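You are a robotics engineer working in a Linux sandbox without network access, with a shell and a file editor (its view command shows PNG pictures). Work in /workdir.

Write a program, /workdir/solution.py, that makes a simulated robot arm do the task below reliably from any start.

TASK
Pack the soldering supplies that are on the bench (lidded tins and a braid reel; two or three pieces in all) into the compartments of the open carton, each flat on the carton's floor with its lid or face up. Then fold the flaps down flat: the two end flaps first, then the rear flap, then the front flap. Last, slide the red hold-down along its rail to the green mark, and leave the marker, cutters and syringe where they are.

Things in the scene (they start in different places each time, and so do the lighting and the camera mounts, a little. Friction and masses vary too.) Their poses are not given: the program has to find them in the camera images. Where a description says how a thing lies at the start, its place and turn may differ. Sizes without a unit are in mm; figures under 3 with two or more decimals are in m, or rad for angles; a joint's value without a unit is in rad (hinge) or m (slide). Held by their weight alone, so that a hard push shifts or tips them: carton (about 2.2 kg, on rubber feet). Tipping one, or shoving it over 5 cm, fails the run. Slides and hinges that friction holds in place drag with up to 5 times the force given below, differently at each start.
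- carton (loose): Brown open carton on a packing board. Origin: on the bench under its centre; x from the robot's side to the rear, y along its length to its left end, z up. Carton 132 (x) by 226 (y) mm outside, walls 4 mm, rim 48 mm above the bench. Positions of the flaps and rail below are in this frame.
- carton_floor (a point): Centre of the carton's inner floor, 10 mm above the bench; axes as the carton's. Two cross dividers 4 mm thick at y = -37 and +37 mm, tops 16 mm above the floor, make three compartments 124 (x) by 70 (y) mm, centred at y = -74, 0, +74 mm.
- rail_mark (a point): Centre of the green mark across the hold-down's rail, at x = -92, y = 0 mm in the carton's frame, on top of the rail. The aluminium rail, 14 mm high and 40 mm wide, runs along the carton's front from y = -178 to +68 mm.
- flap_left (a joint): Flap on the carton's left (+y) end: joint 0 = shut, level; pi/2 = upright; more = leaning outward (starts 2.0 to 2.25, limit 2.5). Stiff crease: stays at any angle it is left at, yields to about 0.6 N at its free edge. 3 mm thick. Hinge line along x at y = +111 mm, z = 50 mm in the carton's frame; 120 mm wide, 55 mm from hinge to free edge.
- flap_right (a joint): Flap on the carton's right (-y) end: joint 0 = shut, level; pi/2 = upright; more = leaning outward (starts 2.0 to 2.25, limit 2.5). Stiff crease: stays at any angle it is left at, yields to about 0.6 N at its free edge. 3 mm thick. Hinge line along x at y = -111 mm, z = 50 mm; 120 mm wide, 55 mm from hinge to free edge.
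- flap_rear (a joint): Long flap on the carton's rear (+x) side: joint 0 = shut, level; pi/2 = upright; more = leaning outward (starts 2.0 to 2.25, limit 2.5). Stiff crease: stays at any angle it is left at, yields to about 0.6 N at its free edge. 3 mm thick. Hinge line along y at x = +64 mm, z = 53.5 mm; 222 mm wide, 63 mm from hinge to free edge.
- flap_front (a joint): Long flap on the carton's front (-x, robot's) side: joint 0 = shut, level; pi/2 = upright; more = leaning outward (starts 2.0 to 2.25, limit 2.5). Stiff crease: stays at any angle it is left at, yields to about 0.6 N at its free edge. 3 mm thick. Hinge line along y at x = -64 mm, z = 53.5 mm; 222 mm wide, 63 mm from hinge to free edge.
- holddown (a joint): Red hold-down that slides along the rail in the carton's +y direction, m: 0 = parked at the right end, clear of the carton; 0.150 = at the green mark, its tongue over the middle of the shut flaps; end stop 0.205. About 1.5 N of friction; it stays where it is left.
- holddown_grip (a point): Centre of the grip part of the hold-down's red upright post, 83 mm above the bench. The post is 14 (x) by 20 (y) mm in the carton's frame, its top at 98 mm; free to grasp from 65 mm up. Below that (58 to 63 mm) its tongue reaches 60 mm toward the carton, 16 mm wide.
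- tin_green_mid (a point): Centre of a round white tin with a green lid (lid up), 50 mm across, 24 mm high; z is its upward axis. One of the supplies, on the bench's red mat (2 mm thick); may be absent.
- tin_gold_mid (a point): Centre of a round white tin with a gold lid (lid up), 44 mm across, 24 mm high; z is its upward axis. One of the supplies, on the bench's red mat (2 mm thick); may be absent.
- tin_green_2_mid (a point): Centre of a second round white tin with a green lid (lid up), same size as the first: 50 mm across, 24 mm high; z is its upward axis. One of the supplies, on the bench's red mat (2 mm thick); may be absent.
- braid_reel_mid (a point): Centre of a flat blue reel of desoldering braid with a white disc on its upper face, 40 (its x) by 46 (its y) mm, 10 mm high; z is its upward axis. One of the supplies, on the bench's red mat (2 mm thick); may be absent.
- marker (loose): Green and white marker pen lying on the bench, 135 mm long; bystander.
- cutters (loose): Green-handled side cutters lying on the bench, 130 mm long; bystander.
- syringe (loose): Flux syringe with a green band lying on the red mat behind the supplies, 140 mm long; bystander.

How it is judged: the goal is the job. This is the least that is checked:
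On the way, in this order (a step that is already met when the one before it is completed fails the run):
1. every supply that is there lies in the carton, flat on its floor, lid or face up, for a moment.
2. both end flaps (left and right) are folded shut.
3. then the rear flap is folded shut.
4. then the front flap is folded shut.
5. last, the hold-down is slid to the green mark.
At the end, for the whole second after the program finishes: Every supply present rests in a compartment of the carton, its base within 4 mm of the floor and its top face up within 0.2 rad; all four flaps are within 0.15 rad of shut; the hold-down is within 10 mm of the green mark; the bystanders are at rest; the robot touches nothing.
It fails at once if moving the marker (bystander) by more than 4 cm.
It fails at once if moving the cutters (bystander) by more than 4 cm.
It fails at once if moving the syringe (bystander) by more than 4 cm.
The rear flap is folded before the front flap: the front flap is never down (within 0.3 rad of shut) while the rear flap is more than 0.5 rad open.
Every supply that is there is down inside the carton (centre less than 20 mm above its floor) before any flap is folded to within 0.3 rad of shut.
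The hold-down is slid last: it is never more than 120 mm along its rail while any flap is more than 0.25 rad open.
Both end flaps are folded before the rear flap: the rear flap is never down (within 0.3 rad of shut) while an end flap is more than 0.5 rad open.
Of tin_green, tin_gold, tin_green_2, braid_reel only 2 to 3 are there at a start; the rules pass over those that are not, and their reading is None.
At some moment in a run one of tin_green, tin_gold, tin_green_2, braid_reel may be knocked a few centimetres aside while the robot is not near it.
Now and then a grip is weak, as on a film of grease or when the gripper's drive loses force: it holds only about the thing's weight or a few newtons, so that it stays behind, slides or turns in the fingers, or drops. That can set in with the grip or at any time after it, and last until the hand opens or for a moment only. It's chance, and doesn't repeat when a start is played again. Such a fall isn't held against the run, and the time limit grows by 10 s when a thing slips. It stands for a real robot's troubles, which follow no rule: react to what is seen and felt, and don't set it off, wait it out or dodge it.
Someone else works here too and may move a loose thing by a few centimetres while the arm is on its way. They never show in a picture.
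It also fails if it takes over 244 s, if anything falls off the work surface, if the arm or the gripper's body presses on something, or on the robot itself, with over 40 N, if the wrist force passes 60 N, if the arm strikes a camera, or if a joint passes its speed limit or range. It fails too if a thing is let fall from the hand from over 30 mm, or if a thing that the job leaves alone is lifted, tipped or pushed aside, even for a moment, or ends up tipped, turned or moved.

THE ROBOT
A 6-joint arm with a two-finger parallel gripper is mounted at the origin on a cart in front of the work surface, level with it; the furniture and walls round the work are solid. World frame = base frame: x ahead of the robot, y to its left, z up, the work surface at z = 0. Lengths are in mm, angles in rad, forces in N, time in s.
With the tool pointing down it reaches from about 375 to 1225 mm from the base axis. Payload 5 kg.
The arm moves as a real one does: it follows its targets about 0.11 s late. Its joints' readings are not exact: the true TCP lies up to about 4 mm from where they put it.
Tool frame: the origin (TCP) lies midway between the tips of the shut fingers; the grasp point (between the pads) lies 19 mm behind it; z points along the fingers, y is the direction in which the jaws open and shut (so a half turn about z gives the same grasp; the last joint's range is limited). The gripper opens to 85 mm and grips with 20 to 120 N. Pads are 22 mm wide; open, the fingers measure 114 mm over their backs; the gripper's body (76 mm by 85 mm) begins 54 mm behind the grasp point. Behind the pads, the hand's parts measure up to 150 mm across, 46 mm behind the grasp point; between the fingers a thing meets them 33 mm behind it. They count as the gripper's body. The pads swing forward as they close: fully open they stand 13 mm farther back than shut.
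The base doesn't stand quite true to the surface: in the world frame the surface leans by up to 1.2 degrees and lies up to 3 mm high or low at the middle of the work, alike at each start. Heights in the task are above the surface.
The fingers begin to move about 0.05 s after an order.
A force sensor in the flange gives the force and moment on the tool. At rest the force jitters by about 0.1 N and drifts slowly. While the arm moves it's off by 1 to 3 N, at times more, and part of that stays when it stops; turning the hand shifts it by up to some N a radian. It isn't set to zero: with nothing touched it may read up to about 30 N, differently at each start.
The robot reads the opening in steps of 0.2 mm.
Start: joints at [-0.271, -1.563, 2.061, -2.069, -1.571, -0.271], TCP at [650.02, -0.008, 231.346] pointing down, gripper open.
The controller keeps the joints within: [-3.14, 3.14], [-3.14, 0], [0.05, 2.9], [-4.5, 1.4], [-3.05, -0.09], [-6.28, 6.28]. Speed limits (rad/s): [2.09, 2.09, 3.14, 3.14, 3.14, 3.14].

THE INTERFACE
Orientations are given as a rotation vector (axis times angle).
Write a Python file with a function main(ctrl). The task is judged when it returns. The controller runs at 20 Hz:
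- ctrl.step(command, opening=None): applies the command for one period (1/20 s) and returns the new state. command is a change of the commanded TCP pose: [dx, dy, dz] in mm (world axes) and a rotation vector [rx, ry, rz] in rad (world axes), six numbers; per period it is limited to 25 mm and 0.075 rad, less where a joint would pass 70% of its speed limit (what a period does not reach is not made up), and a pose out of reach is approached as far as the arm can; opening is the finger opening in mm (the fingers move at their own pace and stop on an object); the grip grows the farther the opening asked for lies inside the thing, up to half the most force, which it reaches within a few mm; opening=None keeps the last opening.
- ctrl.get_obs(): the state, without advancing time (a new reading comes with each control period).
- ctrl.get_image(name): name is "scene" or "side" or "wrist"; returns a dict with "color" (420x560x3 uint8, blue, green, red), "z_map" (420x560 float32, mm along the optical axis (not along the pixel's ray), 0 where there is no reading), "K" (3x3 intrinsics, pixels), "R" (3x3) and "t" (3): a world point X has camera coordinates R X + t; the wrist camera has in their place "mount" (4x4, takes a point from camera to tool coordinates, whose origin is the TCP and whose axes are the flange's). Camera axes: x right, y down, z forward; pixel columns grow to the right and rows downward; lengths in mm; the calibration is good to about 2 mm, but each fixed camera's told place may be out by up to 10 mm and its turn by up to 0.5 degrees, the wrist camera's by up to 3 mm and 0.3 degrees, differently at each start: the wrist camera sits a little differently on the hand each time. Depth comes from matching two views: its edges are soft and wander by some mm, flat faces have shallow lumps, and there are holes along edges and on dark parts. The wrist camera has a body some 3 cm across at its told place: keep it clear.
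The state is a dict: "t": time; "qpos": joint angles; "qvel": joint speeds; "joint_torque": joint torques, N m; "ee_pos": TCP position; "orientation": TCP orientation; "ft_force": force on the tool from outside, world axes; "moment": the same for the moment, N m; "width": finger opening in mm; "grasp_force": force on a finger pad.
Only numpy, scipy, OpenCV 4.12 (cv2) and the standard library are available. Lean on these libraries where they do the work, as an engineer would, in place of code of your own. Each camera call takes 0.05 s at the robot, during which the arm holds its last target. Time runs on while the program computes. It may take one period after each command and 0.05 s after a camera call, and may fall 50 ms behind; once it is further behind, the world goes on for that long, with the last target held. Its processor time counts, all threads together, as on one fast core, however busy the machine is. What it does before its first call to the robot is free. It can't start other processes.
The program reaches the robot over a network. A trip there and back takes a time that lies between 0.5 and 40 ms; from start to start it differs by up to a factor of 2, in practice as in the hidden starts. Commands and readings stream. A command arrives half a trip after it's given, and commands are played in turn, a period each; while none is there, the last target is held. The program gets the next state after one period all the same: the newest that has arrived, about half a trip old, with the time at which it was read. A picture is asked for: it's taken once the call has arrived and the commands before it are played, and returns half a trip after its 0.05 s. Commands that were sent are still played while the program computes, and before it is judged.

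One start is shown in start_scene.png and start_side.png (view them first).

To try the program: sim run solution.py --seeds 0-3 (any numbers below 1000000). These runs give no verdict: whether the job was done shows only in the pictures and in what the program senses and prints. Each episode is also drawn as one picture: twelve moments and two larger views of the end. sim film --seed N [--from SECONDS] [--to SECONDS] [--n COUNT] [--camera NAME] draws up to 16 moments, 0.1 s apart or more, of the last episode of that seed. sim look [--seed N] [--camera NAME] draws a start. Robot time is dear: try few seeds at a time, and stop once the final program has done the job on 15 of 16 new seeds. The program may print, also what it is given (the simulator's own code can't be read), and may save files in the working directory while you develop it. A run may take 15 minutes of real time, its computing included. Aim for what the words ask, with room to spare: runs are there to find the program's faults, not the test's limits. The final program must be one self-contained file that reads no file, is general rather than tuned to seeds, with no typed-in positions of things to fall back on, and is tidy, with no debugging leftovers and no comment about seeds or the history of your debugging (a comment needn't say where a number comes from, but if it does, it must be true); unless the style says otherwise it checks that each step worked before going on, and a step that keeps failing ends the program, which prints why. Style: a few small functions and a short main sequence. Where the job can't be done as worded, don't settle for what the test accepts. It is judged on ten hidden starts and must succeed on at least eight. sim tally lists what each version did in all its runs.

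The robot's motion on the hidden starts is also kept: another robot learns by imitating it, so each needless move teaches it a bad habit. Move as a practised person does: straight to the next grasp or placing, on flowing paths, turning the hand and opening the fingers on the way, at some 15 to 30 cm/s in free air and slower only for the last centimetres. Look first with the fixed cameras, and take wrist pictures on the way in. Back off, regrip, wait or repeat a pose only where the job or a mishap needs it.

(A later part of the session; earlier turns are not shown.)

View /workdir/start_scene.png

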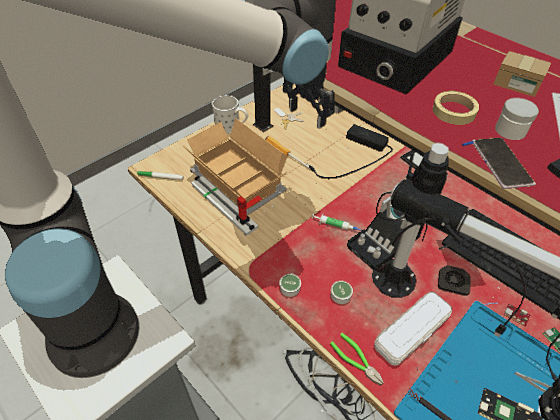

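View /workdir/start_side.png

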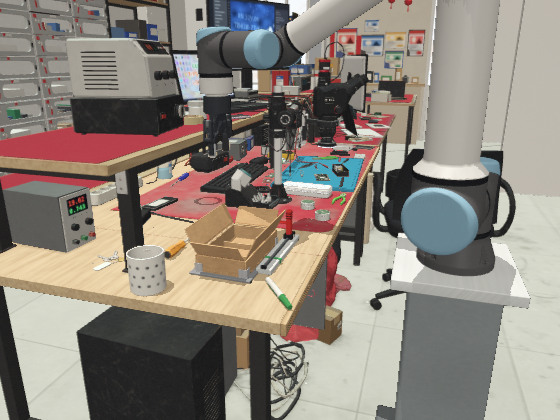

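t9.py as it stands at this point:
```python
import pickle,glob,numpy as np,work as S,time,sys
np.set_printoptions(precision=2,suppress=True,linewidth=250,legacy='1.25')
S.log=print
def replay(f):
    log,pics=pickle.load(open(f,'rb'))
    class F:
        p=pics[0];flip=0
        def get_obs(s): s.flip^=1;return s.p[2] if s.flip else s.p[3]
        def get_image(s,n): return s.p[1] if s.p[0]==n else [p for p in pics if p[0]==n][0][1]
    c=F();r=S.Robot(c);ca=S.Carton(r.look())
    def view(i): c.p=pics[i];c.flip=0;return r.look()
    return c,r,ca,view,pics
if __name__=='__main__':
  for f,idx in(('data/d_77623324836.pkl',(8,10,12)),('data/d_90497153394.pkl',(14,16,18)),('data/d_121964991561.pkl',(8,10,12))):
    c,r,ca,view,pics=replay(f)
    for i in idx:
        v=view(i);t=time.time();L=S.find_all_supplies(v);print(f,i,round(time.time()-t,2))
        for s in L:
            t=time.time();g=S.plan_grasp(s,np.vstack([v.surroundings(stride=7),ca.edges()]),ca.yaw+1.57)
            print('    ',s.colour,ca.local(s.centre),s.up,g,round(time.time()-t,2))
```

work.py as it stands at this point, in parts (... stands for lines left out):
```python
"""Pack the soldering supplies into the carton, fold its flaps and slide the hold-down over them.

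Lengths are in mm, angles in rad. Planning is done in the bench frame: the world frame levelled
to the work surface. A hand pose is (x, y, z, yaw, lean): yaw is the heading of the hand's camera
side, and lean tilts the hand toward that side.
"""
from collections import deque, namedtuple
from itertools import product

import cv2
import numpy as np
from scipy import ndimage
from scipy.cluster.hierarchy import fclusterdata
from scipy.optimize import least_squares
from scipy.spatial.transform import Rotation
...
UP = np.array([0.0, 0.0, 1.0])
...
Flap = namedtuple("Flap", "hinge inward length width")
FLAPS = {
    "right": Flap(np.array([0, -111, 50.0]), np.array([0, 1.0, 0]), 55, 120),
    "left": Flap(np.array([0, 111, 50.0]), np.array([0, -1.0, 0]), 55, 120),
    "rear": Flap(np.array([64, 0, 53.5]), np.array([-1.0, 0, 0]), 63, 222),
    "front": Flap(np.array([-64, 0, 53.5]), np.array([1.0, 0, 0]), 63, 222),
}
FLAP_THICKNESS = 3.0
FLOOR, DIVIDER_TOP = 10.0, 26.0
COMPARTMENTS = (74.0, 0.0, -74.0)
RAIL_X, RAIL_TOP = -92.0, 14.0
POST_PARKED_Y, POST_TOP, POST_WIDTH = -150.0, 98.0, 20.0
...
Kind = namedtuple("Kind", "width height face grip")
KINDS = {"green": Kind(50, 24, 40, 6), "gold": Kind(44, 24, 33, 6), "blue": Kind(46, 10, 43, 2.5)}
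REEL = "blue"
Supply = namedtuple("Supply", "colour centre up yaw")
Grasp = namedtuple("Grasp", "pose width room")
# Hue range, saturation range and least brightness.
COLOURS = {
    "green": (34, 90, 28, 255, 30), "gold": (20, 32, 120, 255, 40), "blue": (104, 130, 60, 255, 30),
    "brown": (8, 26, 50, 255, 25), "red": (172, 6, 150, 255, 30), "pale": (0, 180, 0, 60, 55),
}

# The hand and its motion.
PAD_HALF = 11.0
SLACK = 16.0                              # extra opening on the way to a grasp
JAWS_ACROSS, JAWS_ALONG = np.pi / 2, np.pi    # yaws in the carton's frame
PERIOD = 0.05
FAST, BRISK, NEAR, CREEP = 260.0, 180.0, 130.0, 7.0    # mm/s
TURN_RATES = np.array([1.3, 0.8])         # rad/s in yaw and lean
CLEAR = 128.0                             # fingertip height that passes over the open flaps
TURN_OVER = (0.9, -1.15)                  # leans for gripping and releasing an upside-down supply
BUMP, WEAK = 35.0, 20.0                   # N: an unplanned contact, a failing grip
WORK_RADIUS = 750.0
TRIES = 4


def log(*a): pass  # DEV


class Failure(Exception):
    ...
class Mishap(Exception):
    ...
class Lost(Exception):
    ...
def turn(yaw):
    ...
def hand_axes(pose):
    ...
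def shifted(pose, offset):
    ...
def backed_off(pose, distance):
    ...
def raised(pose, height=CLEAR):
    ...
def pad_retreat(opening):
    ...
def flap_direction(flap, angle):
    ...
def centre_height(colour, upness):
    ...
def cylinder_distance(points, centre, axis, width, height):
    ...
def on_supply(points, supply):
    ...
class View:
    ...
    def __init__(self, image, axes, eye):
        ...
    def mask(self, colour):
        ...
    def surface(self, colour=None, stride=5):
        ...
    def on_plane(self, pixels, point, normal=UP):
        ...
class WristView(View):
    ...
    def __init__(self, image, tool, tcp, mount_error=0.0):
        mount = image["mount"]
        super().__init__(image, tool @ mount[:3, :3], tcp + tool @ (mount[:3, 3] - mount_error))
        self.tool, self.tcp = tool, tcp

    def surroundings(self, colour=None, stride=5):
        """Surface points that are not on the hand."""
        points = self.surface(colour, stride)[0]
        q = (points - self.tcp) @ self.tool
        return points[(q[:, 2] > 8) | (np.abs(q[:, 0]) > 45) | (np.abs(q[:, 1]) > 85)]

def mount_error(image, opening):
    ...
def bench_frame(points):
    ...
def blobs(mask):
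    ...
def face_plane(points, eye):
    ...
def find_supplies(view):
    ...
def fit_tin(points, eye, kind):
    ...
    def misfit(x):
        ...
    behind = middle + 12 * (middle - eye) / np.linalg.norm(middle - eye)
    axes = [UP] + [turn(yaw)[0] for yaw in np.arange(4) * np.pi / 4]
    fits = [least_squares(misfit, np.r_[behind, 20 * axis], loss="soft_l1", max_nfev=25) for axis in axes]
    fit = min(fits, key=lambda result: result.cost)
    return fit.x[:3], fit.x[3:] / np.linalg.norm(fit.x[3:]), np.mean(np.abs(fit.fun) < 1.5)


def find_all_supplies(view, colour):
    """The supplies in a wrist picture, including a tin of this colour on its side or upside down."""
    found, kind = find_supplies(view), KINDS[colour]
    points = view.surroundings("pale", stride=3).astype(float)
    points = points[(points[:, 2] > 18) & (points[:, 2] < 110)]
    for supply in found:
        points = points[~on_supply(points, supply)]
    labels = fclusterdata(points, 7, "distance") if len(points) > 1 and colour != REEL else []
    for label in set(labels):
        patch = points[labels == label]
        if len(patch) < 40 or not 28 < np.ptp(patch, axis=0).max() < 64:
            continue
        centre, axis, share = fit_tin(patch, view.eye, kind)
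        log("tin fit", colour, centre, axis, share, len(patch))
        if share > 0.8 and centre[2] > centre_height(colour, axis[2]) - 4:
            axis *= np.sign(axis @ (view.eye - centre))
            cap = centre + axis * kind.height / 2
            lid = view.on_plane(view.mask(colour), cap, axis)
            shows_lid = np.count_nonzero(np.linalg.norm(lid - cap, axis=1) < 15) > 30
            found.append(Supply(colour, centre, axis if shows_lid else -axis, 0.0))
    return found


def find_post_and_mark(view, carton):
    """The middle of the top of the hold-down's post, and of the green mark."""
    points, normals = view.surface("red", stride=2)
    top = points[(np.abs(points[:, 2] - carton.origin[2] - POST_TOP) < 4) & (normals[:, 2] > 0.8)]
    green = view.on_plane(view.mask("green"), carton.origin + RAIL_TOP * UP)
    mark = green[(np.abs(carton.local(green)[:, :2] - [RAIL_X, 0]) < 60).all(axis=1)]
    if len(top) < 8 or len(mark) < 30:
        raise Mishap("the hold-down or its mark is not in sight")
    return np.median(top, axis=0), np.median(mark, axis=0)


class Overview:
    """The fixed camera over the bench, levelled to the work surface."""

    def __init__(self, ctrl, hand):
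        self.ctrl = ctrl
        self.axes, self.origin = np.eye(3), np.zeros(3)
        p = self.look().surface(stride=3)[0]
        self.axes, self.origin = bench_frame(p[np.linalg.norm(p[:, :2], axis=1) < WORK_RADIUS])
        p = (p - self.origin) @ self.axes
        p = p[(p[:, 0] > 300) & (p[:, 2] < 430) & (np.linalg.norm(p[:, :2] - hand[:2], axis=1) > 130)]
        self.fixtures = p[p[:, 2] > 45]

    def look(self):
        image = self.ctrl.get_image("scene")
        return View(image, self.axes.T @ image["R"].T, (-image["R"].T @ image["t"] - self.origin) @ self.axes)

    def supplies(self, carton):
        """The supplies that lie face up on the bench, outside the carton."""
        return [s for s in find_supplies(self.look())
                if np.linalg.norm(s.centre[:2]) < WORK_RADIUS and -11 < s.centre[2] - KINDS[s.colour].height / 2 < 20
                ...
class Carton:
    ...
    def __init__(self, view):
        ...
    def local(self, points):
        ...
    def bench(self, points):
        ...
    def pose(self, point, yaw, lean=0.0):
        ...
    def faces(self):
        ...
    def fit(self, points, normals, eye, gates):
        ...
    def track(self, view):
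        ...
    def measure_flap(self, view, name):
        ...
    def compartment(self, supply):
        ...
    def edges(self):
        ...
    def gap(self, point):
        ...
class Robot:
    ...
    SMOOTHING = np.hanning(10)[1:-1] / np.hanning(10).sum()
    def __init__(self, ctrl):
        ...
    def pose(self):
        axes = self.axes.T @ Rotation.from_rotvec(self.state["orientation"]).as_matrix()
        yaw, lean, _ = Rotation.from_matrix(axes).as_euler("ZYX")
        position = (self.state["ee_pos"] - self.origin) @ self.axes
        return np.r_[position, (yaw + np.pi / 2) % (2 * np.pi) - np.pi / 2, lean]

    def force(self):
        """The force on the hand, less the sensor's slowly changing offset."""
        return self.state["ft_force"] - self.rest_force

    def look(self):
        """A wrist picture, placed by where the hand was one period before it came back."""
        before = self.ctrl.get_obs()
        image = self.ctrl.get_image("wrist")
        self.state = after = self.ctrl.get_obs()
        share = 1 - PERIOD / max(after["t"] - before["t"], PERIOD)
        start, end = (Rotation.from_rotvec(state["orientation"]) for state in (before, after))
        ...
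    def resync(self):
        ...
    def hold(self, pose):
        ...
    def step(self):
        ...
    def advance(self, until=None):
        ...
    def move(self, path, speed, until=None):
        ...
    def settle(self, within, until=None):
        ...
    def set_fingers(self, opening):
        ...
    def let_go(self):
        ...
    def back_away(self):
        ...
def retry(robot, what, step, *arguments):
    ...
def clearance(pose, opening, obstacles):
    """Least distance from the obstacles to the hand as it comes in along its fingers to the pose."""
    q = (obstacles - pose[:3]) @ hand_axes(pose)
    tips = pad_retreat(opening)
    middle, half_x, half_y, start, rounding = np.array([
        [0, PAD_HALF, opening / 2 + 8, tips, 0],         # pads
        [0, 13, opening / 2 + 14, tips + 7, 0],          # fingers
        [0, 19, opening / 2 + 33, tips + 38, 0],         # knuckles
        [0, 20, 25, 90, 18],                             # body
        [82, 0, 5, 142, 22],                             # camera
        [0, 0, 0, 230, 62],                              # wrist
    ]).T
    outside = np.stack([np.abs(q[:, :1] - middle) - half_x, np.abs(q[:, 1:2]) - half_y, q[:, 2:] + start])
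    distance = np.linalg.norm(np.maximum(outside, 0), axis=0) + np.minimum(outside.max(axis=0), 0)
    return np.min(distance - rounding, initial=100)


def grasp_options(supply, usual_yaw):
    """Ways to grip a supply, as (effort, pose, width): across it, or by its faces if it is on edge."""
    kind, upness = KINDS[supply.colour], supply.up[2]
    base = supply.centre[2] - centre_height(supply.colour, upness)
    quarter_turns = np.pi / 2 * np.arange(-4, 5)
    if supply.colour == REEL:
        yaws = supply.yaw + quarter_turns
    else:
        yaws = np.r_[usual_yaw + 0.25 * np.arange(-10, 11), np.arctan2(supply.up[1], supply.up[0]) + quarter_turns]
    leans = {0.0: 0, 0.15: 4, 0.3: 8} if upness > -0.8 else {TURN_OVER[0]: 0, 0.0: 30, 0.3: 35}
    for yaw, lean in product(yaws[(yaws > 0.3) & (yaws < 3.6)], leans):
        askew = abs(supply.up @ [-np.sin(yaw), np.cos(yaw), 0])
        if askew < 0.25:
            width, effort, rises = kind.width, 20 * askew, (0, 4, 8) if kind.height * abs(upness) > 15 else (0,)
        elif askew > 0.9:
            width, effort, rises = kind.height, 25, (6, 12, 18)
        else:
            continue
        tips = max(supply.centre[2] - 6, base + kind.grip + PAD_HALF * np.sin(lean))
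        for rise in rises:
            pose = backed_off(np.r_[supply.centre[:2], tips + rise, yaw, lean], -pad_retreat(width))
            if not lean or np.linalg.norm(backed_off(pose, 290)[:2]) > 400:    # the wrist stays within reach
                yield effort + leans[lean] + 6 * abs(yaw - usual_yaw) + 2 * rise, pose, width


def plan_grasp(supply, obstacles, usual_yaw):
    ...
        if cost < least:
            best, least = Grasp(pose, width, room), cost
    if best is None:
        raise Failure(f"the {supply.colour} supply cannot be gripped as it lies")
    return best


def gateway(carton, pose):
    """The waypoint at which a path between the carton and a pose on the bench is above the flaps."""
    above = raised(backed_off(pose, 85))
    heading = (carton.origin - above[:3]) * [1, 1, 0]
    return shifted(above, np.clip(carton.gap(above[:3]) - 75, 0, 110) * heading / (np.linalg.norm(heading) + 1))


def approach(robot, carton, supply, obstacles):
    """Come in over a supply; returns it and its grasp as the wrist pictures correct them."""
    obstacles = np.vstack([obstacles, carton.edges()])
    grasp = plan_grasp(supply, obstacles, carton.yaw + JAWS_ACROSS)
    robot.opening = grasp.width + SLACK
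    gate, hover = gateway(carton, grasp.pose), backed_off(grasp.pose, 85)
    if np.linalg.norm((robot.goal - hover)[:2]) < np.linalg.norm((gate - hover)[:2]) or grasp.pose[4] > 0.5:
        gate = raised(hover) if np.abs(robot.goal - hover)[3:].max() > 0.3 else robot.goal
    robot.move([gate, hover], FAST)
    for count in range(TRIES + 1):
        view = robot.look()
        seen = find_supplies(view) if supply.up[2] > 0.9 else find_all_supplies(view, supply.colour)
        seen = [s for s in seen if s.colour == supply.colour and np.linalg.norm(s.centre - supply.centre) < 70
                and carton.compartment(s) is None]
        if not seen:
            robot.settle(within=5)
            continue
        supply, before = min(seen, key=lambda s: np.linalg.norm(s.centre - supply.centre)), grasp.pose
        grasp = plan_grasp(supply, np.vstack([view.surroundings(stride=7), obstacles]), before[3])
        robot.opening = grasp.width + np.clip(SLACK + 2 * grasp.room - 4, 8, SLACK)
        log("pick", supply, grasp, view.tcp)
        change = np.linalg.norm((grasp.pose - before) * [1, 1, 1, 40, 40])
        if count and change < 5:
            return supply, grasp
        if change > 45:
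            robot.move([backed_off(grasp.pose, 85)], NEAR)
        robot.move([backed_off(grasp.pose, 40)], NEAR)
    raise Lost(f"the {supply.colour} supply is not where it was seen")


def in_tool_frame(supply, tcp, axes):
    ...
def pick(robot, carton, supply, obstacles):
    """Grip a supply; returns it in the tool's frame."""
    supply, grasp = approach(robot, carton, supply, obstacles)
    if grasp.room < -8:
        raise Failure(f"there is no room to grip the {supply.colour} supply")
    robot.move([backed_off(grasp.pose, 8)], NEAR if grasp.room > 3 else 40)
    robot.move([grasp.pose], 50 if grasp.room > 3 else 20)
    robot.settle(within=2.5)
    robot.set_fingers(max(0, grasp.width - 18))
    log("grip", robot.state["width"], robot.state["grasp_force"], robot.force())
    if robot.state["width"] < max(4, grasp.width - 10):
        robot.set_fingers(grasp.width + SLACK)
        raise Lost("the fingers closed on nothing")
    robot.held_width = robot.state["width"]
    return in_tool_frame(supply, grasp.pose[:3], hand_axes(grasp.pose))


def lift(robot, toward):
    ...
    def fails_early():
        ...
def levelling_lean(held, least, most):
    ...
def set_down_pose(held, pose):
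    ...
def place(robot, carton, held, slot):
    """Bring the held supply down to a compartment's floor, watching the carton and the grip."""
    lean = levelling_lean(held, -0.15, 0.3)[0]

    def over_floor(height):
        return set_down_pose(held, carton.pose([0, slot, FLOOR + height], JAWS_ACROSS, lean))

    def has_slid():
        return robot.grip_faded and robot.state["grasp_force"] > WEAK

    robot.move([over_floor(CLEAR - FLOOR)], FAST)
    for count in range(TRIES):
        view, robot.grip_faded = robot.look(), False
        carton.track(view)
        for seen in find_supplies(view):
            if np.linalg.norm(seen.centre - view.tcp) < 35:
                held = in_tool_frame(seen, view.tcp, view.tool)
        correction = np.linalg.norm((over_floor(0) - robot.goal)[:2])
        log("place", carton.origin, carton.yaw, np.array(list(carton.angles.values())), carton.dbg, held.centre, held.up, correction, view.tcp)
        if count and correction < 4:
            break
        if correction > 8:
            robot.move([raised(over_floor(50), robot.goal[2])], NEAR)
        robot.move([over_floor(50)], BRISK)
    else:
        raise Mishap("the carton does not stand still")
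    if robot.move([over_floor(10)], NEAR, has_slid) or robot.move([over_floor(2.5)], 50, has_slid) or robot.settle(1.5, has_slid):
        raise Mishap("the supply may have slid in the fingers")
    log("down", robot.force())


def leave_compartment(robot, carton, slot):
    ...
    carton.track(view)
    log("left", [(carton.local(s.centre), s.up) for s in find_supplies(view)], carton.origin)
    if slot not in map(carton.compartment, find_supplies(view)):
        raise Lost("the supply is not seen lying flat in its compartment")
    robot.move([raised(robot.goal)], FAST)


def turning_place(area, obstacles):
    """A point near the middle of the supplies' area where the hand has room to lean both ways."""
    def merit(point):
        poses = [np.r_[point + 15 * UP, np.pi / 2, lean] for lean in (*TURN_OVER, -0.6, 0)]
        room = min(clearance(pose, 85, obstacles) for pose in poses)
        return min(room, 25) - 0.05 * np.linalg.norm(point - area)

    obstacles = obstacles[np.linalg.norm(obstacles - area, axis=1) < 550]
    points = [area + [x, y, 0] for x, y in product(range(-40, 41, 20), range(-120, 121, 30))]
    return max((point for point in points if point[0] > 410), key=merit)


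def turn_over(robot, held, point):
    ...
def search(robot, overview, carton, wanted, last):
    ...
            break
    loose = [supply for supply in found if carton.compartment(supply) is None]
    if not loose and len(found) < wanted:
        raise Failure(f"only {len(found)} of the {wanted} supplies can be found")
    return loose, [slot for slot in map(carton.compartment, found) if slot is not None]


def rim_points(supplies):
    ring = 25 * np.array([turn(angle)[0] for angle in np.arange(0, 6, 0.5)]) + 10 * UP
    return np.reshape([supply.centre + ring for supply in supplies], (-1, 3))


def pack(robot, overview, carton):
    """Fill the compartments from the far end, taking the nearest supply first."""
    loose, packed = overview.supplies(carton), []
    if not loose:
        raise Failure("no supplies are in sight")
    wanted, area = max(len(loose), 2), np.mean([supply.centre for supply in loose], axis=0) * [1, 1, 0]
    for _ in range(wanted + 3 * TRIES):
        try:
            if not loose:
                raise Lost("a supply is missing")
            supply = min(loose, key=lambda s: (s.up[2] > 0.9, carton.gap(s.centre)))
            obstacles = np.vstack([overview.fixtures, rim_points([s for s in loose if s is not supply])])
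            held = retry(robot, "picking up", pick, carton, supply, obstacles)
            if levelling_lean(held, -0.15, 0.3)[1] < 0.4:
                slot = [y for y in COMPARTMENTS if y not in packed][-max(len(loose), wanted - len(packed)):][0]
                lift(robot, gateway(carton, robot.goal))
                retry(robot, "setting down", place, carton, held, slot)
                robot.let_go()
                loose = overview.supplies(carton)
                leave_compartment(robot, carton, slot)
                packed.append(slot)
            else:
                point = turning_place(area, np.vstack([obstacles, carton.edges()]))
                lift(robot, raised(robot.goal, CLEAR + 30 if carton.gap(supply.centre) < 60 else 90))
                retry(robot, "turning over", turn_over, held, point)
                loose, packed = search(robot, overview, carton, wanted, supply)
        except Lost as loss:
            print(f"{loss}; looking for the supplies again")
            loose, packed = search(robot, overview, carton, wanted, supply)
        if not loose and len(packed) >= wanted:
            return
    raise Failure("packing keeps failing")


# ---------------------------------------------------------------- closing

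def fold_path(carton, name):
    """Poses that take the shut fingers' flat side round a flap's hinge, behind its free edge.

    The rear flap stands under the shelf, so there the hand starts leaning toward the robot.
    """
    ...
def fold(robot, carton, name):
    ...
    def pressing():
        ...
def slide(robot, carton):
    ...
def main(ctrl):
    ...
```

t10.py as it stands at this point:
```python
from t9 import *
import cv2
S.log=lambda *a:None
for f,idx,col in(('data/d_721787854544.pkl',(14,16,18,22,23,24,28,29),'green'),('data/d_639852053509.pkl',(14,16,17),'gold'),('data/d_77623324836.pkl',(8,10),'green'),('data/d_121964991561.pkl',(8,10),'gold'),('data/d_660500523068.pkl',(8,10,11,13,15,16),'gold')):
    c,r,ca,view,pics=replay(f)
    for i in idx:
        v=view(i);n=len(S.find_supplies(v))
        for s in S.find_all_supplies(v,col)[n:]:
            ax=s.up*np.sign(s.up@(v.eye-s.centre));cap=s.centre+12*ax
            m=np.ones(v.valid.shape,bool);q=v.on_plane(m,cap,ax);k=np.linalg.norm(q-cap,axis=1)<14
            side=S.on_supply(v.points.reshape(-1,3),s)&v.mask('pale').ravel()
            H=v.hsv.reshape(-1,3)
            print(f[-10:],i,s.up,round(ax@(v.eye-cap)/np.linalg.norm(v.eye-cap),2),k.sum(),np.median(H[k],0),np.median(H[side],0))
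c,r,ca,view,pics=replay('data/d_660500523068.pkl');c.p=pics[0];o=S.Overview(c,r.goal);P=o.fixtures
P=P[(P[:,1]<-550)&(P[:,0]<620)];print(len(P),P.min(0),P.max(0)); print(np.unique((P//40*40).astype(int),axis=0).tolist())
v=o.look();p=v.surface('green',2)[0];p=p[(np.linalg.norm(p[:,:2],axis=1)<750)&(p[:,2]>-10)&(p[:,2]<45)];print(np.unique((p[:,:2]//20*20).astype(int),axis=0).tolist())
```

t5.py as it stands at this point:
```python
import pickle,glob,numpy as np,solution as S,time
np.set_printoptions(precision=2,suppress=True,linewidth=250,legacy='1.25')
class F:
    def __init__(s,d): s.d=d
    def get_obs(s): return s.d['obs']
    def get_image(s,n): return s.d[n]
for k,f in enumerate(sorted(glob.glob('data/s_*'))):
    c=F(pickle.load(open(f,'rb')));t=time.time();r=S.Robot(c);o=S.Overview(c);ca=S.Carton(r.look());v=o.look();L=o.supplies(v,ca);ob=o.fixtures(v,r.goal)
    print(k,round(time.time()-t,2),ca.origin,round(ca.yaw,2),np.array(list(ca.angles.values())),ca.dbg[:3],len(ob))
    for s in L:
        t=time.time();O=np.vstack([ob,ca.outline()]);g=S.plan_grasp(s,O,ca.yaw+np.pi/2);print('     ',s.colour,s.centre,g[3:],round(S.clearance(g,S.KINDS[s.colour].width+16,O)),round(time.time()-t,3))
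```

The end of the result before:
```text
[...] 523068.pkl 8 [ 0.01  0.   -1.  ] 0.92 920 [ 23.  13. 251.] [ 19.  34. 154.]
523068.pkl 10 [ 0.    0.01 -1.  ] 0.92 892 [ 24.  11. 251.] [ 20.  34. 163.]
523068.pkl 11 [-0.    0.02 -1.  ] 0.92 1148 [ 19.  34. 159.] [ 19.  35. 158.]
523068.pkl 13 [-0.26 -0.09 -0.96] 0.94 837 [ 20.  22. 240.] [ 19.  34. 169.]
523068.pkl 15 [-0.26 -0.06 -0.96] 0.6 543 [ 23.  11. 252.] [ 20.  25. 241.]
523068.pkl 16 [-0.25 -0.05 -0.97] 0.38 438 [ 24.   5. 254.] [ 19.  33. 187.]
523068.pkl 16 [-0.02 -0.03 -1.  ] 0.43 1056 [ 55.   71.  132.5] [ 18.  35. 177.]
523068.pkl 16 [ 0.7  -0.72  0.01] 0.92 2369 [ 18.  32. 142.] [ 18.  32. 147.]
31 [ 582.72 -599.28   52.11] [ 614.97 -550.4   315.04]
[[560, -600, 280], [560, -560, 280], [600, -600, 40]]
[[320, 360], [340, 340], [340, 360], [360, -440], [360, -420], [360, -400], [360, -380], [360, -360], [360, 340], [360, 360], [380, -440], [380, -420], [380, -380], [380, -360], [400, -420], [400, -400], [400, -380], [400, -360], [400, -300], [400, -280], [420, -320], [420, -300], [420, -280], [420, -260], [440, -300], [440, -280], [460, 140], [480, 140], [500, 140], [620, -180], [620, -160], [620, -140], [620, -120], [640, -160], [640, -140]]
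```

```bash
cd /workdir; python3 - <<'E'
s=open('work.py').read()
def rep(a,b):
    global s
    assert s.count(a)==1,(s.count(a),a)
    s=s.replace(a,b)
def between(a,b,new):
    global s
    i=s.index(a);j=s.index(b,i);s=s[:i]+new+s[j:]
rep("from collections import deque, namedtuple","from collections import Counter, deque, namedtuple")
rep("TURN_OVER = (0.9, -1.15)  ","TURN_OVER = (0.9, -1.1)   ")
between("def find_all_supplies(","def find_post_and_mark",'''def shows_lid(view, cap, axis, kind):
    """Whether the end of a tin that faces the camera has more colour than its white side."""
    rays = view.on_plane(view.valid, cap, axis)
    on_cap = np.linalg.norm(rays - cap, axis=1) < 14
    on_side = np.abs(cylinder_distance(view.points[view.valid], cap - axis * kind.height / 2, axis, kind.width, kind.height)) < 2
    saturation = view.hsv[view.valid, 1]
    return on_cap.any() and np.median(saturation[on_cap]) > np.percentile(saturation[on_side], 25) + 25


def find_all_supplies(view, colour):
    """The supplies in a wrist picture, including a tin of this colour on its side or upside down."""
    found, kind = find_supplies(view), KINDS[colour]
    around = view.surroundings(stride=3)
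    points = view.surroundings("pale", stride=3).astype(float)
    points = points[(points[:, 2] > 18) & (points[:, 2] < 110)]
    for supply in found:
        points = points[~on_supply(points, supply)]
    labels = fclusterdata(points, 7, "distance") if len(points) > 1 and colour != REEL else []
    for label in set(labels):
        patch = points[labels == label]
        if len(patch) < 40 or not 28 < np.ptp(patch, axis=0).max() < 64:
            continue
        centre, axis, share = fit_tin(patch, view.eye, kind)
        base = centre[2] - centre_height(colour, axis[2])
        log("tin fit", colour, centre, axis, share, len(patch), base, view.shows_whole(centre))
        if share > 0.8 and -4 < base < DIVIDER_TOP + 12 and view.shows_whole(centre):
            axis *= np.sign(axis @ (view.eye - centre))
            lid_shows = shows_lid(view, centre + axis * kind.height / 2, axis, kind)
            found.append(Supply(colour, centre, axis if lid_shows else -axis, 0.0))
    return found


''')
rep("    around = view.surroundings(stride=3)\n","")
rep('''        self.tool, self.tcp = tool, tcp

''','''        self.tool, self.tcp = tool, tcp

    def shows_whole(self, centre):
        """Whether a supply at this point is clear of the picture's border and of the hand."""
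        x, y, z = (centre - self.eye) @ self.tool
        return -0.72 * z < x < 0.15 * z and abs(y) < 0.7 * z

''')
between("    def __init__(self, ctrl, hand):","    def look(self):\n        image = self.ctrl.get_image(\"scene\")",'''    def __init__(self, ctrl, hand):
        self.ctrl = ctrl
        self.axes, self.origin = np.eye(3), np.zeros(3)
        view = self.look()
        p = view.surface(stride=3)[0]
        self.axes, self.origin = bench_frame(p[np.linalg.norm(p[:, :2], axis=1) < WORK_RADIUS])
        p, green = ((points - self.origin) @ self.axes for points in (p, view.surface("green", stride=3)[0]))
        off_robot = (p[:, 0] > 300) & (p[:, 2] < 430) & (np.linalg.norm(p[:, :2] - hand[:2], axis=1) > 130)
        self.fixtures = p[off_robot & (p[:, 2] > 45)]
        self.bystanders = green[np.abs(green[:, 2]) < 16] * [1, 1, 0] + 20 * UP    # all three have green parts

''')
rep("(yaw + np.pi / 2) % (2 * np.pi) - np.pi / 2, lean]","(yaw + 0.8) % (2 * np.pi) - 0.8, lean]")
between("def grasp_options(","def gateway(",'''def sight_room(pose, target, obstacles):
    """How far the obstacles lie beside the wrist camera's line of sight on the way in."""
    sight = backed_off(pose, 70)[:3] + hand_axes(pose) @ CAMERA - target
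    return np.min(np.linalg.norm(np.cross(obstacles - target, sight), axis=1) / np.linalg.norm(sight), initial=100)


def grasp_options(supply, usual_yaw, usual_lean):
    """Ways to grip a supply, as (effort, pose, width): across it, or by its faces if it is on edge."""
    kind, upness = KINDS[supply.colour], supply.up[2]
    base = supply.centre[2] - centre_height(supply.colour, upness)
    quarter_turns = np.pi / 2 * np.arange(-4, 6)
    if supply.colour == REEL:
        yaws = supply.yaw + quarter_turns
    else:
        yaws = np.r_[usual_yaw + 0.25 * np.arange(-12, 13), np.arctan2(supply.up[1], supply.up[0]) + quarter_turns]
    leans = [0.0, 0.15, -0.15, 0.3, -0.3, -0.5]
    if upness < -0.8:
        leans, usual_lean = leans + [TURN_OVER[0]], TURN_OVER[0]
    for yaw, lean in product(yaws[(yaws > 0.3) & (yaws < 4.75)], leans):
        askew = abs(supply.up @ [-np.sin(yaw), np.cos(yaw), 0])
        if askew < 0.55:
            width, effort = 2 * centre_height(supply.colour, askew), 50 * askew
            rises = (0, 4, 8) if kind.height * abs(upness) > 15 else (0,)
        elif askew > 0.9:
            width, effort, rises = kind.height, 25, (6, 12, 18)
        else:
            continue
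        effort += 6 * abs(yaw - usual_yaw) + 27 * abs(lean - usual_lean)
        tips = max(supply.centre[2] - 6, base + kind.grip + PAD_HALF * np.sin(abs(lean)))
        for rise in rises:
            yield effort + 2 * rise, np.r_[supply.centre[:2], tips + rise, yaw, lean], width


def plan_grasp(supply, obstacles, usual_yaw, usual_lean=0.0):
    """The most ordinary grasp that leaves room round the hand and keeps the supply in sight."""
    base = supply.centre[2] - centre_height(supply.colour, supply.up[2])
    near = np.linalg.norm(obstacles[:, :2] - supply.centre[:2], axis=1) < (250 if supply.up[2] > -0.8 else 350)
    obstacles = obstacles[near & (obstacles[:, 2] > base + 7) & ~on_supply(obstacles, supply)]
    tall = obstacles[obstacles[:, 2] > base + 70]
    best, least = None, np.inf
    for effort, tips, width in sorted(grasp_options(supply, usual_yaw, usual_lean), key=lambda option: option[0]):
        if effort >= least:
            break
        pose = backed_off(tips, -pad_retreat(width))
        if pose[4] and np.linalg.norm(backed_off(pose, 290)[:2]) < NEAREST_REACH:
            continue
        room = clearance(pose, width + SLACK, obstacles)
        cost = effort + 4 * max(0, 6 - room) + 10 * max(0, -room) + max(0, 20 - sight_room(pose, supply.centre, tall))
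        if cost < least:
            best, least = Grasp(pose, width, room), cost
    if best is None:
        raise Failure(f"the {supply.colour} supply cannot be gripped as it lies")
    return best


''')
rep("PAD_HALF = 11.0\n","PAD_HALF = 11.0\nCAMERA = np.array([82.0, 0.0, -142.0])    # in the tool's frame\n")
rep("[82, 0, 5, 142, 22],                             # camera","[CAMERA[0], 0, 5, -CAMERA[2], 22],               # camera")
rep("WORK_RADIUS = 750.0","NEAREST_REACH, WORK_RADIUS = 400.0, 750.0")
rep("obstacles]), before[3])","obstacles]), *before[3:])")
rep('''    return in_tool_frame(supply, grasp.pose[:3], hand_axes(grasp.pose))
''','''    held = in_tool_frame(supply, grasp.pose[:3], hand_axes(grasp.pose))
    up = held.up * ([0, 1, 0] if abs(held.up[1]) > 0.7 else [1, 0, 1])    # the pads square it up
    return held._replace(up=up / np.linalg.norm(up))
''')
rep("max(4, grasp.width - 10)","max(4, grasp.width - 12)")
rep("robot.set_fingers(max(0, grasp.width - 18))","robot.set_fingers(max(0, grasp.width - 20))")
rep("    lean = levelling_lean(held, -0.15, 0.3)[0]\n","    lean = levelling_lean(held, -0.3 if slot > -30 else -0.15, 0.3 if slot < 30 else 0.15)[0]\n")
between("def turning_place(","def rim_points(",'''def turning_place(carton, obstacles):
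    """A point to the right of the carton where the hand has room to lean away from it."""
    def merit(point):
        poses = [np.r_[point + 15 * UP, np.pi / 2, lean] for lean in (TURN_OVER[1], -0.6, 0)]
        return min(25, *(clearance(pose, 85, obstacles) for pose in poses))

    places = product(NEAREST_REACH + np.array([15, 35, 55]), carton.origin[1] - np.array([360, 330, 390, 300, 270]), [0])
    return max(map(np.array, places), key=merit)


def turn_over(robot, held, point):
    """Put the held supply down on the bench, turned as far toward face up as the hand can."""
    lean, tilt = levelling_lean(held, TURN_OVER[1], 0.75)
    if tilt > 1.85 or abs(held.up[1]) > 0.7:    # this grip is no use: set it down for a better one
        lean = 0.0
    pose = set_down_pose(held, np.r_[point + 6 * UP, np.pi / 2 if lean <= 0 else 1.5 * np.pi, lean])
    log("turn", held, lean, tilt, pose)
    robot.move([np.r_[raised(pose)[:4], 0], raised(pose, 90)], FAST)
    robot.move([shifted(pose, 8 * UP)], NEAR)
    robot.move([pose], 30)
    robot.settle(within=1.5)
    robot.let_go()


def search(robot, overview, carton, packed, wanted, last):
    """Look for the supplies after a mishap; returns the loose ones and counts in the packed ones."""
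    robot.back_away()
    robot.opening = max(robot.opening, 62)
    here = np.r_[robot.goal[:4], np.clip(robot.goal[4], -0.3, 0.3)]
    loose = []
    for lookout in (here, carton.pose([0, -30, 180], JAWS_ACROSS), carton.pose([-90, -330, 180], JAWS_ACROSS)):
        robot.move([lookout], FAST)
        robot.settle(within=2)
        seen = find_all_supplies(robot.look(), last.colour) + overview.supplies(carton)
        packed |= Counter(slot for slot in map(carton.compartment, seen) if slot is not None)
        for supply in seen:
            if carton.compartment(supply) is None and all(np.linalg.norm(supply.centre - s.centre) > 30 for s in loose):
                loose.append(supply)
        log("search", dict(packed), loose)
        if len(loose) + sum(packed.values()) >= wanted:
            return loose
    if not loose:
        raise Failure(f"only {sum(packed.values())} of the {wanted} supplies can be found")
    return loose


''')
between("def pack(","# ---------------------------------------------------------------- closing",'''def pack(robot, overview, carton):
    """Fill the compartments from the far end, taking the nearest supply first."""
    loose, packed = overview.supplies(carton), Counter()
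    if not loose:
        raise Failure("no supplies are in sight")
    wanted = max(len(loose), 2)
    for _ in range(wanted + 2 * TRIES):
        try:
            if not loose:
                raise Lost("a supply is missing")
            supply = min(loose, key=lambda s: (s.up[2] > 0.9, carton.gap(s.centre)))
            obstacles = np.vstack([overview.fixtures, rim_points([s for s in loose if s is not supply])])
            held = retry(robot, "picking up", pick, carton, supply, obstacles)
            if levelling_lean(held, -0.15, 0.15)[1] > 0.5:
                point = turning_place(carton, np.vstack([obstacles, overview.bystanders, carton.edges()]))
                lift(robot, raised(robot.goal, CLEAR + 30 if carton.gap(supply.centre) < 60 else 90))
                retry(robot, "turning over", turn_over, held, point)
                raise Lost("an upset supply has been set down for a new grip")
            free = [slot for slot in COMPARTMENTS if slot not in packed]
            slot = free[-max(len(loose), wanted - sum(packed.values())):][0]
            lift(robot, gateway(carton, robot.goal))
            retry(robot, "setting down", place, carton, held, slot)
            robot.let_go()
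            loose = overview.supplies(carton)
            leave_compartment(robot, carton, slot)
            packed[slot] += 1
        except Lost as loss:
            print(f"{loss}; looking again")
            loose = search(robot, overview, carton, packed, wanted, supply)
        if not loose and sum(packed.values()) >= wanted:
            return
    raise Failure("packing keeps failing")


''')
open('work.py','w').write(s)
E
cat > t10.py <<'E'
from t9 import *
for f,idx,col in(('data/d_721787854544.pkl',(14,16,18,22,23,24,28,29),'green'),('data/d_639852053509.pkl',(14,16,17),'gold'),('data/d_77623324836.pkl',(8,10,12),'green'),('data/d_121964991561.pkl',(8,10),'gold'),('data/d_660500523068.pkl',(8,10,11,13,15,16),'gold')):
    c,r,ca,view,pics=replay(f)
    for i in idx:
        v=view(i);n=len(S.find_supplies(v));t=time.time()
        for s in S.find_all_supplies(v,col)[n:]: print('   ==',f[-10:],i,s.centre,s.up,round(time.time()-t,2))
E
python3 t10.py | cut -c1-150; sed -i 's/import pickle,glob,numpy as np,solution as S/import pickle,glob,numpy as np,work as S/; s/o=S.Overview(c);/o=S.Overview(c,r.goal);/; s/v=o.look();L=o.supplies(v,ca);ob=o.fixtures(v,r.goal)/L=o.supplies(ca);ob=o.fixtures/; s/ca.outline()/ca.edges()/; s/g\[3:\],round(S.clearance(g,S.KINDS\[s.colour\].width+16,O))/g.pose[3:],round(g.room),S.turning_place(ca,np.vstack([O,o.bystanders,S.rim_points([x for x in L if x is not s])]))/' t5.py; python3 t5.py | grep '^      '
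```

```text
tin fit green [575.73  65.12  32.63] [ 0.03  0.53 -0.85] 0.9932885906040269 298 9.20797925199949 True
   == 854544.pkl 14 [575.73  65.12  32.63] [ 0.03  0.53 -0.85] 0.12
tin fit green [575.67  65.22  32.5 ] [-0.02 -0.53  0.85] 0.9784172661870504 278 9.123982039954328 True
   == 854544.pkl 16 [575.67  65.22  32.5 ] [ 0.02  0.53 -0.85] 0.1
tin fit green [ 424.54 -280.63   25.36] [-0.01 -1.   -0.05] 0.9668874172185431 151 -0.19497009402099863 True
tin fit green [ 588.33 -362.49   83.68] [ 0.7  -0.72 -0.01] 0.6929133858267716 254 58.58883600622666 False
tin fit green [ 443.23 -455.63   25.99] [0.02 0.12 0.99] 0.6372093023255814 215 11.132732772758681 False
   == 854544.pkl 18 [ 424.54 -280.63   25.36] [0.01 1.   0.05] 0.2
tin fit green [ 425.   -280.44   25.34] [ 0.04 -1.   -0.04] 0.9668508287292817 181 -0.08773970245452745 True
tin fit green [ 572.17 -457.36   36.64] [-0.05 -0.98 -0.19] 0.8846153846153846 52 9.831486796101323 False
   == 854544.pkl 22 [ 425.   -280.44   25.34] [-0.04  1.    0.04] 0.15
tin fit green [ 425.24 -280.02   24.92] [ 0.01 -1.   -0.05] 0.996031746031746 252 -0.625430641527835 True
tin fit green [ 530.17 -464.8    25.35] [0.01 0.07 1.  ] 0.875 112 11.615788563661269 False
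tin fit green [ 590.74 -360.52   84.97] [ 0.61 -0.8  -0.02] 0.7021276595744681 376 59.754656185354655 False
   == 854544.pkl 23 [ 425.24 -280.02   24.92] [-0.01  1.    0.05] 0.2
tin fit green [ 423.99 -279.85   13.58] [ 0.01 -0.01  1.  ] 0.9711538461538461 208 1.1126687824911397 True
tin fit green [ 587.61 -362.57   85.32] [-0.52  0.85  0.03] 0.6275510204081632 196 60.01571556276811 False
tin fit green [ 449.49 -456.71   26.02] [0.01 0.02 1.  ] 0.509090909090909 220 13.547041047287655 False
   == 854544.pkl 24 [ 423.99 -279.85   13.58] [-0.01  0.01 -1.  ] 0.19
tin fit green [ 479.26 -318.7    11.94] [-0.02 -0.01  1.  ] 1.0 83 -0.5920853866231912 True
tin fit green [ 589.95 -360.23   83.47] [ 0.35 -0.94 -0.02] 0.6833333333333333 120 58.204903338517965 True
tin fit green [ 616.25 -288.68   34.49] [ 0.84 -0.48 -0.25] 0.421875 64 7.272032780166793 True
   == 854544.pkl 28 [ 479.26 -318.7    11.94] [ 0.02  0.01 -1.  ] 0.17
tin fit green [ 477.6  -319.53   11.64] [ 0.   -0.01  1.  ] 1.0 92 -0.5181555303198166 True
tin fit green [ 582.45 -358.31   43.43] [ 0.71 -0.66 -0.23] 0.35135135135135137 370 16.33798991571321 True
tin fit green [ 623.67 -280.97   33.33] [-0.11 -0.98 -0.17] 0.4690265486725664 113 6.619457757980889 False
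   == 854544.pkl 29 [ 477.6  -319.53   11.64] [-0.    0.01 -1.  ] 0.2
tin fit gold [553.4  133.41  30.15] [ 0.01 -0.5   0.87] 0.9829787234042553 235 8.810227592224024 True
   == 053509.pkl 14 [553.4  133.41  30.15] [-0.01  0.5  -0.87] 0.09
tin fit gold [553.56 133.66  30.33] [-0.   -0.49  0.87] 0.9691629955947136 227 9.079018805455899 True
   == 053509.pkl 16 [553.56 133.66  30.33] [ 0.    0.49 -0.87] 0.08
tin fit gold [553.93 133.93  31.58] [ 0.03 -0.49  0.87] 0.944 250 10.3523738598216 True
   == 053509.pkl 17 [553.93 133.93  31.58] [-0.03  0.49 -0.87] 0.1
tin fit green [566.97 192.61  33.89] [0.93 0.37 0.07] 0.9873417721518988 158 8.082944907684379 True
   == 324836.pkl 8 [566.97 192.61  33.89] [0.93 0.37 0.07] 0.08
tin fit green [567.42 193.16  33.66] [-0.89 -0.46 -0.  ] 0.9424460431654677 139 8.643693807071145 True
   == 324836.pkl 10 [567.42 193.16  33.66] [0.89 0.46 0.  ] 0.08
tin fit green [ 694.36 -252.59   83.26] [-0.88  0.47  0.06] 0.38671875 256 57.533913054646824 True
tin fit gold [540.09 156.05  31.04] [ 0.96 -0.26  0.08] 0.944 125 8.15834754287292 True
   == 991561.pkl 8 [540.09 156.05  31.04] [ 0.96 -0.26  0.08] 0.09
tin fit gold [540.44 155.95  31.32] [ 0.97 -0.24  0.08] 0.9894736842105263 95 8.44541599462439 True
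   == 991561.pkl 10 [540.44 155.95  31.32] [ 0.97 -0.24  0.08] 0.09
tin fit gold [582.4  144.43  22.97] [-0.01 -0.    1.  ] 0.9621848739495799 238 10.827234912960918 True
   == 523068.pkl 8 [582.4  144.43  22.97] [ 0.01  0.   -1.  ] 0.08
tin fit gold [581.52 144.62  22.98] [-0.   -0.01  1.  ] 0.9772727272727273 220 10.781924578634607 True
   == 523068.pkl 10 [581.52 144.62  22.98] [ 0.    0.01 -1.  ] 0.08
tin fit gold [581.52 144.54  22.83] [ 0.   -0.02  1.  ] 0.9859649122807017 285 10.424361823278204 True
   == 523068.pkl 11 [581.52 144.54  22.83] [-0.    0.02 -1.  ] 0.08
tin fit gold [ 429.31 -368.79   17.88] [0.26 0.09 0.96] 0.967741935483871 186 0.2407482357485371 True
tin fit gold [ 445.86 -459.05   26.98] [ 0.04 -0.25  0.97] 0.225 440 9.7653068370308 True
tin fit gold [ 590.72 -361.4    85.45] [-0.79  0.61  0.01] 0.6031746031746031 252 63.356005065715195 False
tin fit gold [ 623.61 -245.96   26.88] [-0.42 -0.88  0.2 ] 0.6785714285714286 84 2.927880522396869 False
tin fit gold [ 610.76 -287.98   41.76] [-0.95 -0.27  0.16] 0.4307692307692308 130 18.14238810394786 False
   == 523068.pkl 13 [ 429.31 -368.79   17.88] [-0.26 -0.09 -0.96] 0.27
tin fit gold [ 429.66 -368.22   17.16] [0.26 0.06 0.96] 0.9932432432432432 148 -0.2082705784893264 True
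tin fit gold [ 588.49 -363.06   85.55] [-0.38  0.93 -0.  ] 0.647196261682243 428 63.529087274759064 False
   == 523068.pkl 15 [ 429.66 -368.22   17.16] [-0.26 -0.06 -0.96] 0.16
tin fit gold [ 428.93 -368.02   18.16] [0.25 0.05 0.97] 1.0 141 0.9565803282688101 True
tin fit gold [ 427.74 -286.99   13.16] [0.02 0.03 1.  ] 0.9891304347826086 184 0.5109541465425451 True
tin fit gold [ 586.64 -364.06   85.38] [ 0.7  -0.72  0.01] 0.875 216 63.30895115912787 False
   == 523068.pkl 16 [ 428.93 -368.02   18.16] [-0.25 -0.05 -0.97] 0.21
   == 523068.pkl 16 [ 427.74 -286.99   13.16] [0.02 0.03 1.  ] 0.21
      green [ 396.43 -288.2     9.68] [1.64 0.  ] 77 [ 455.   -200.98    0.  ] 0.024
      green [ 430.63 -169.47   14.6 ] [1.64 0.  ] 74 [ 455.   -200.98    0.  ] 0.023
      green [ 459.91 -253.98   10.76] [1.58 0.  ] 51 [ 415.   -138.52    0.  ] 0.026
      gold [ 479.81 -348.58   12.85] [1.83 0.15] 11 [ 415.   -138.52    0.  ] 0.027
      green [ 466.07 -282.46   11.33] [1.54 0.  ] 19 [ 415.   -179.81    0.  ] 0.025
      green [411.55 -90.8   12.56] [1.54 0.  ] 38 [ 415.   -119.81    0.  ] 0.025
      blue [ 520.32 -198.      2.15] [1.77 0.  ] 76 [ 415.   -149.81    0.  ] 0.022
      green [ 469.23 -136.19   10.94] [1.5 0. ] 80 [415.   -90.12   0.  ] 0.024
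      gold [ 479.41 -294.58   10.97] [1.5  0.15] 28 [415.   -90.12   0.  ] 0.022
      blue [421.45 -28.09   3.6 ] [1.3 0. ] 21 [415.   -90.12   0.  ] 0.019
      green [ 485.78 -325.64    9.39] [1.62 0.15] 12 [ 415.  -195.9    0. ] 0.026
      green [ 408.88 -182.52    6.25] [1.62 0.  ] 56 [ 415.  -195.9    0. ] 0.022
      gold [ 427.07 -273.46    9.81] [1.62 0.  ] 60 [ 415.  -225.9    0. ] 0.024
      gold [ 434.38 -132.94    9.25] [1.5 0. ] 25 [ 415.   -166.64    0.  ] 0.024
      blue [ 438.48 -223.54    2.68] [2.18 0.  ] 80 [ 415.   -166.64    0.  ] 0.018
      green [ 389.89 -310.6     8.94] [1.51 0.  ] 67 [ 415.   -136.59    0.  ] 0.021
      green [ 485.04 -261.93    8.04] [1.51 0.  ] 20 [ 415.   -136.59    0.  ] 0.022
      green [ 481.98 -125.9     6.06] [1.67 0.  ] 41 [ 415.   -111.25    0.  ] 0.021
      gold [ 512.03 -209.63   14.08] [1.67 0.  ] 68 [ 415.   -141.25    0.  ] 0.02
      blue [ 447.49 -288.47    2.37] [1.5 0. ] 37 [ 415.   -231.25    0.  ] 0.018
      green [ 398.   -143.97   12.23] [1.69 0.  ] 52 [ 415.   -181.28    0.  ] 0.026
      blue [ 514.28 -282.43    2.79] [2.38 0.15] 40 [ 415.   -211.28    0.  ] 0.021
      green [ 455.77 -339.77   10.84] [2.05 0.  ] 6 [ 415.   -255.12    0.  ] 0.023
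      green [ 462.01 -192.15   10.63] [1.55 0.  ] 85 [ 415.   -195.12    0.  ] 0.02
      blue [ 405.25 -134.3     3.37] [2.16 0.  ] 69 [ 415.   -225.12    0.  ] 0.018
      green [ 504.36 -157.38    8.68] [1.55 0.  ] 51 [ 455.   -268.95    0.  ] 0.024
      gold [ 442.62 -224.68   11.08] [1.55 0.  ] 78 [ 435.   -208.95    0.  ] 0.023
      blue [409.52 -98.65   3.19] [1.55 0.  ] 32 [ 455.   -268.95    0.  ] 0.021
      green [ 414.03 -228.24   10.68] [1.72 0.  ] 97 [ 415.   -220.18    0.  ] 0.025
      green [ 534.92 -178.85    8.65] [1.72 0.  ] 42 [ 415.   -250.18    0.  ] 0.024
      blue [ 490.92 -295.48    3.01] [1.88 0.15] 38 [ 415.   -250.18    0.  ] 0.021
      green [ 503.81 -291.25   13.73] [1.76 0.15] 38 [ 455.   -279.54    0.  ] 0.025
      green [ 504.08 -170.23    9.36] [1.76 0.  ] 35 [ 415.   -159.54    0.  ] 0.025
      blue [ 403.04 -229.03    2.11] [1.75 0.  ] 100 [ 415.   -189.54    0.  ] 0.021
      green [ 446.5  -306.41   14.26] [1.71 0.  ] 27 [ 415.   -158.02    0.  ] 0.022
      gold [ 422.45 -193.28   14.09] [1.71 0.  ] 64 [ 415.   -158.02    0.  ] 0.02
      green [ 434.55 -222.37   10.38] [1.5 0. ] 82 [ 415.   -203.01    0.  ] 0.027
      gold [ 478.28 -375.22   12.68] [ 1.25 -0.15] 11 [ 415.   -143.01    0.  ] 0.028
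      blue [ 500.68 -272.74    4.1 ] [1.04 0.15] 34 [ 415.   -143.01    0.  ] 0.023
      green [ 490.09 -364.48    8.83] [1.49 0.3 ] 13 [ 415.   -223.93    0.  ] 0.028
      blue [ 502.26 -169.54    1.25] [1.46 0.  ] 77 [ 415.   -193.93    0.  ] 0.02
      green [ 409.2  -255.63   12.01] [1.48 0.  ] 71 [ 415.   -166.77    0.  ] 0.023
      gold [ 479.74 -371.55   12.99] [ 1.23 -0.3 ] 22 [ 455.   -286.77    0.  ] 0.027
      green [ 472.88 -342.44   10.78] [1.55 0.15] 16 [ 415.   -231.15    0.  ] 0.021
      gold [ 506.51 -218.76   11.36] [1.55 0.  ] 70 [ 415.   -171.15    0.  ] 0.02
      blue [560.83 -94.05   2.91] [ 1.33 -0.15] 23 [ 415.   -201.15    0.  ] 0.017
```

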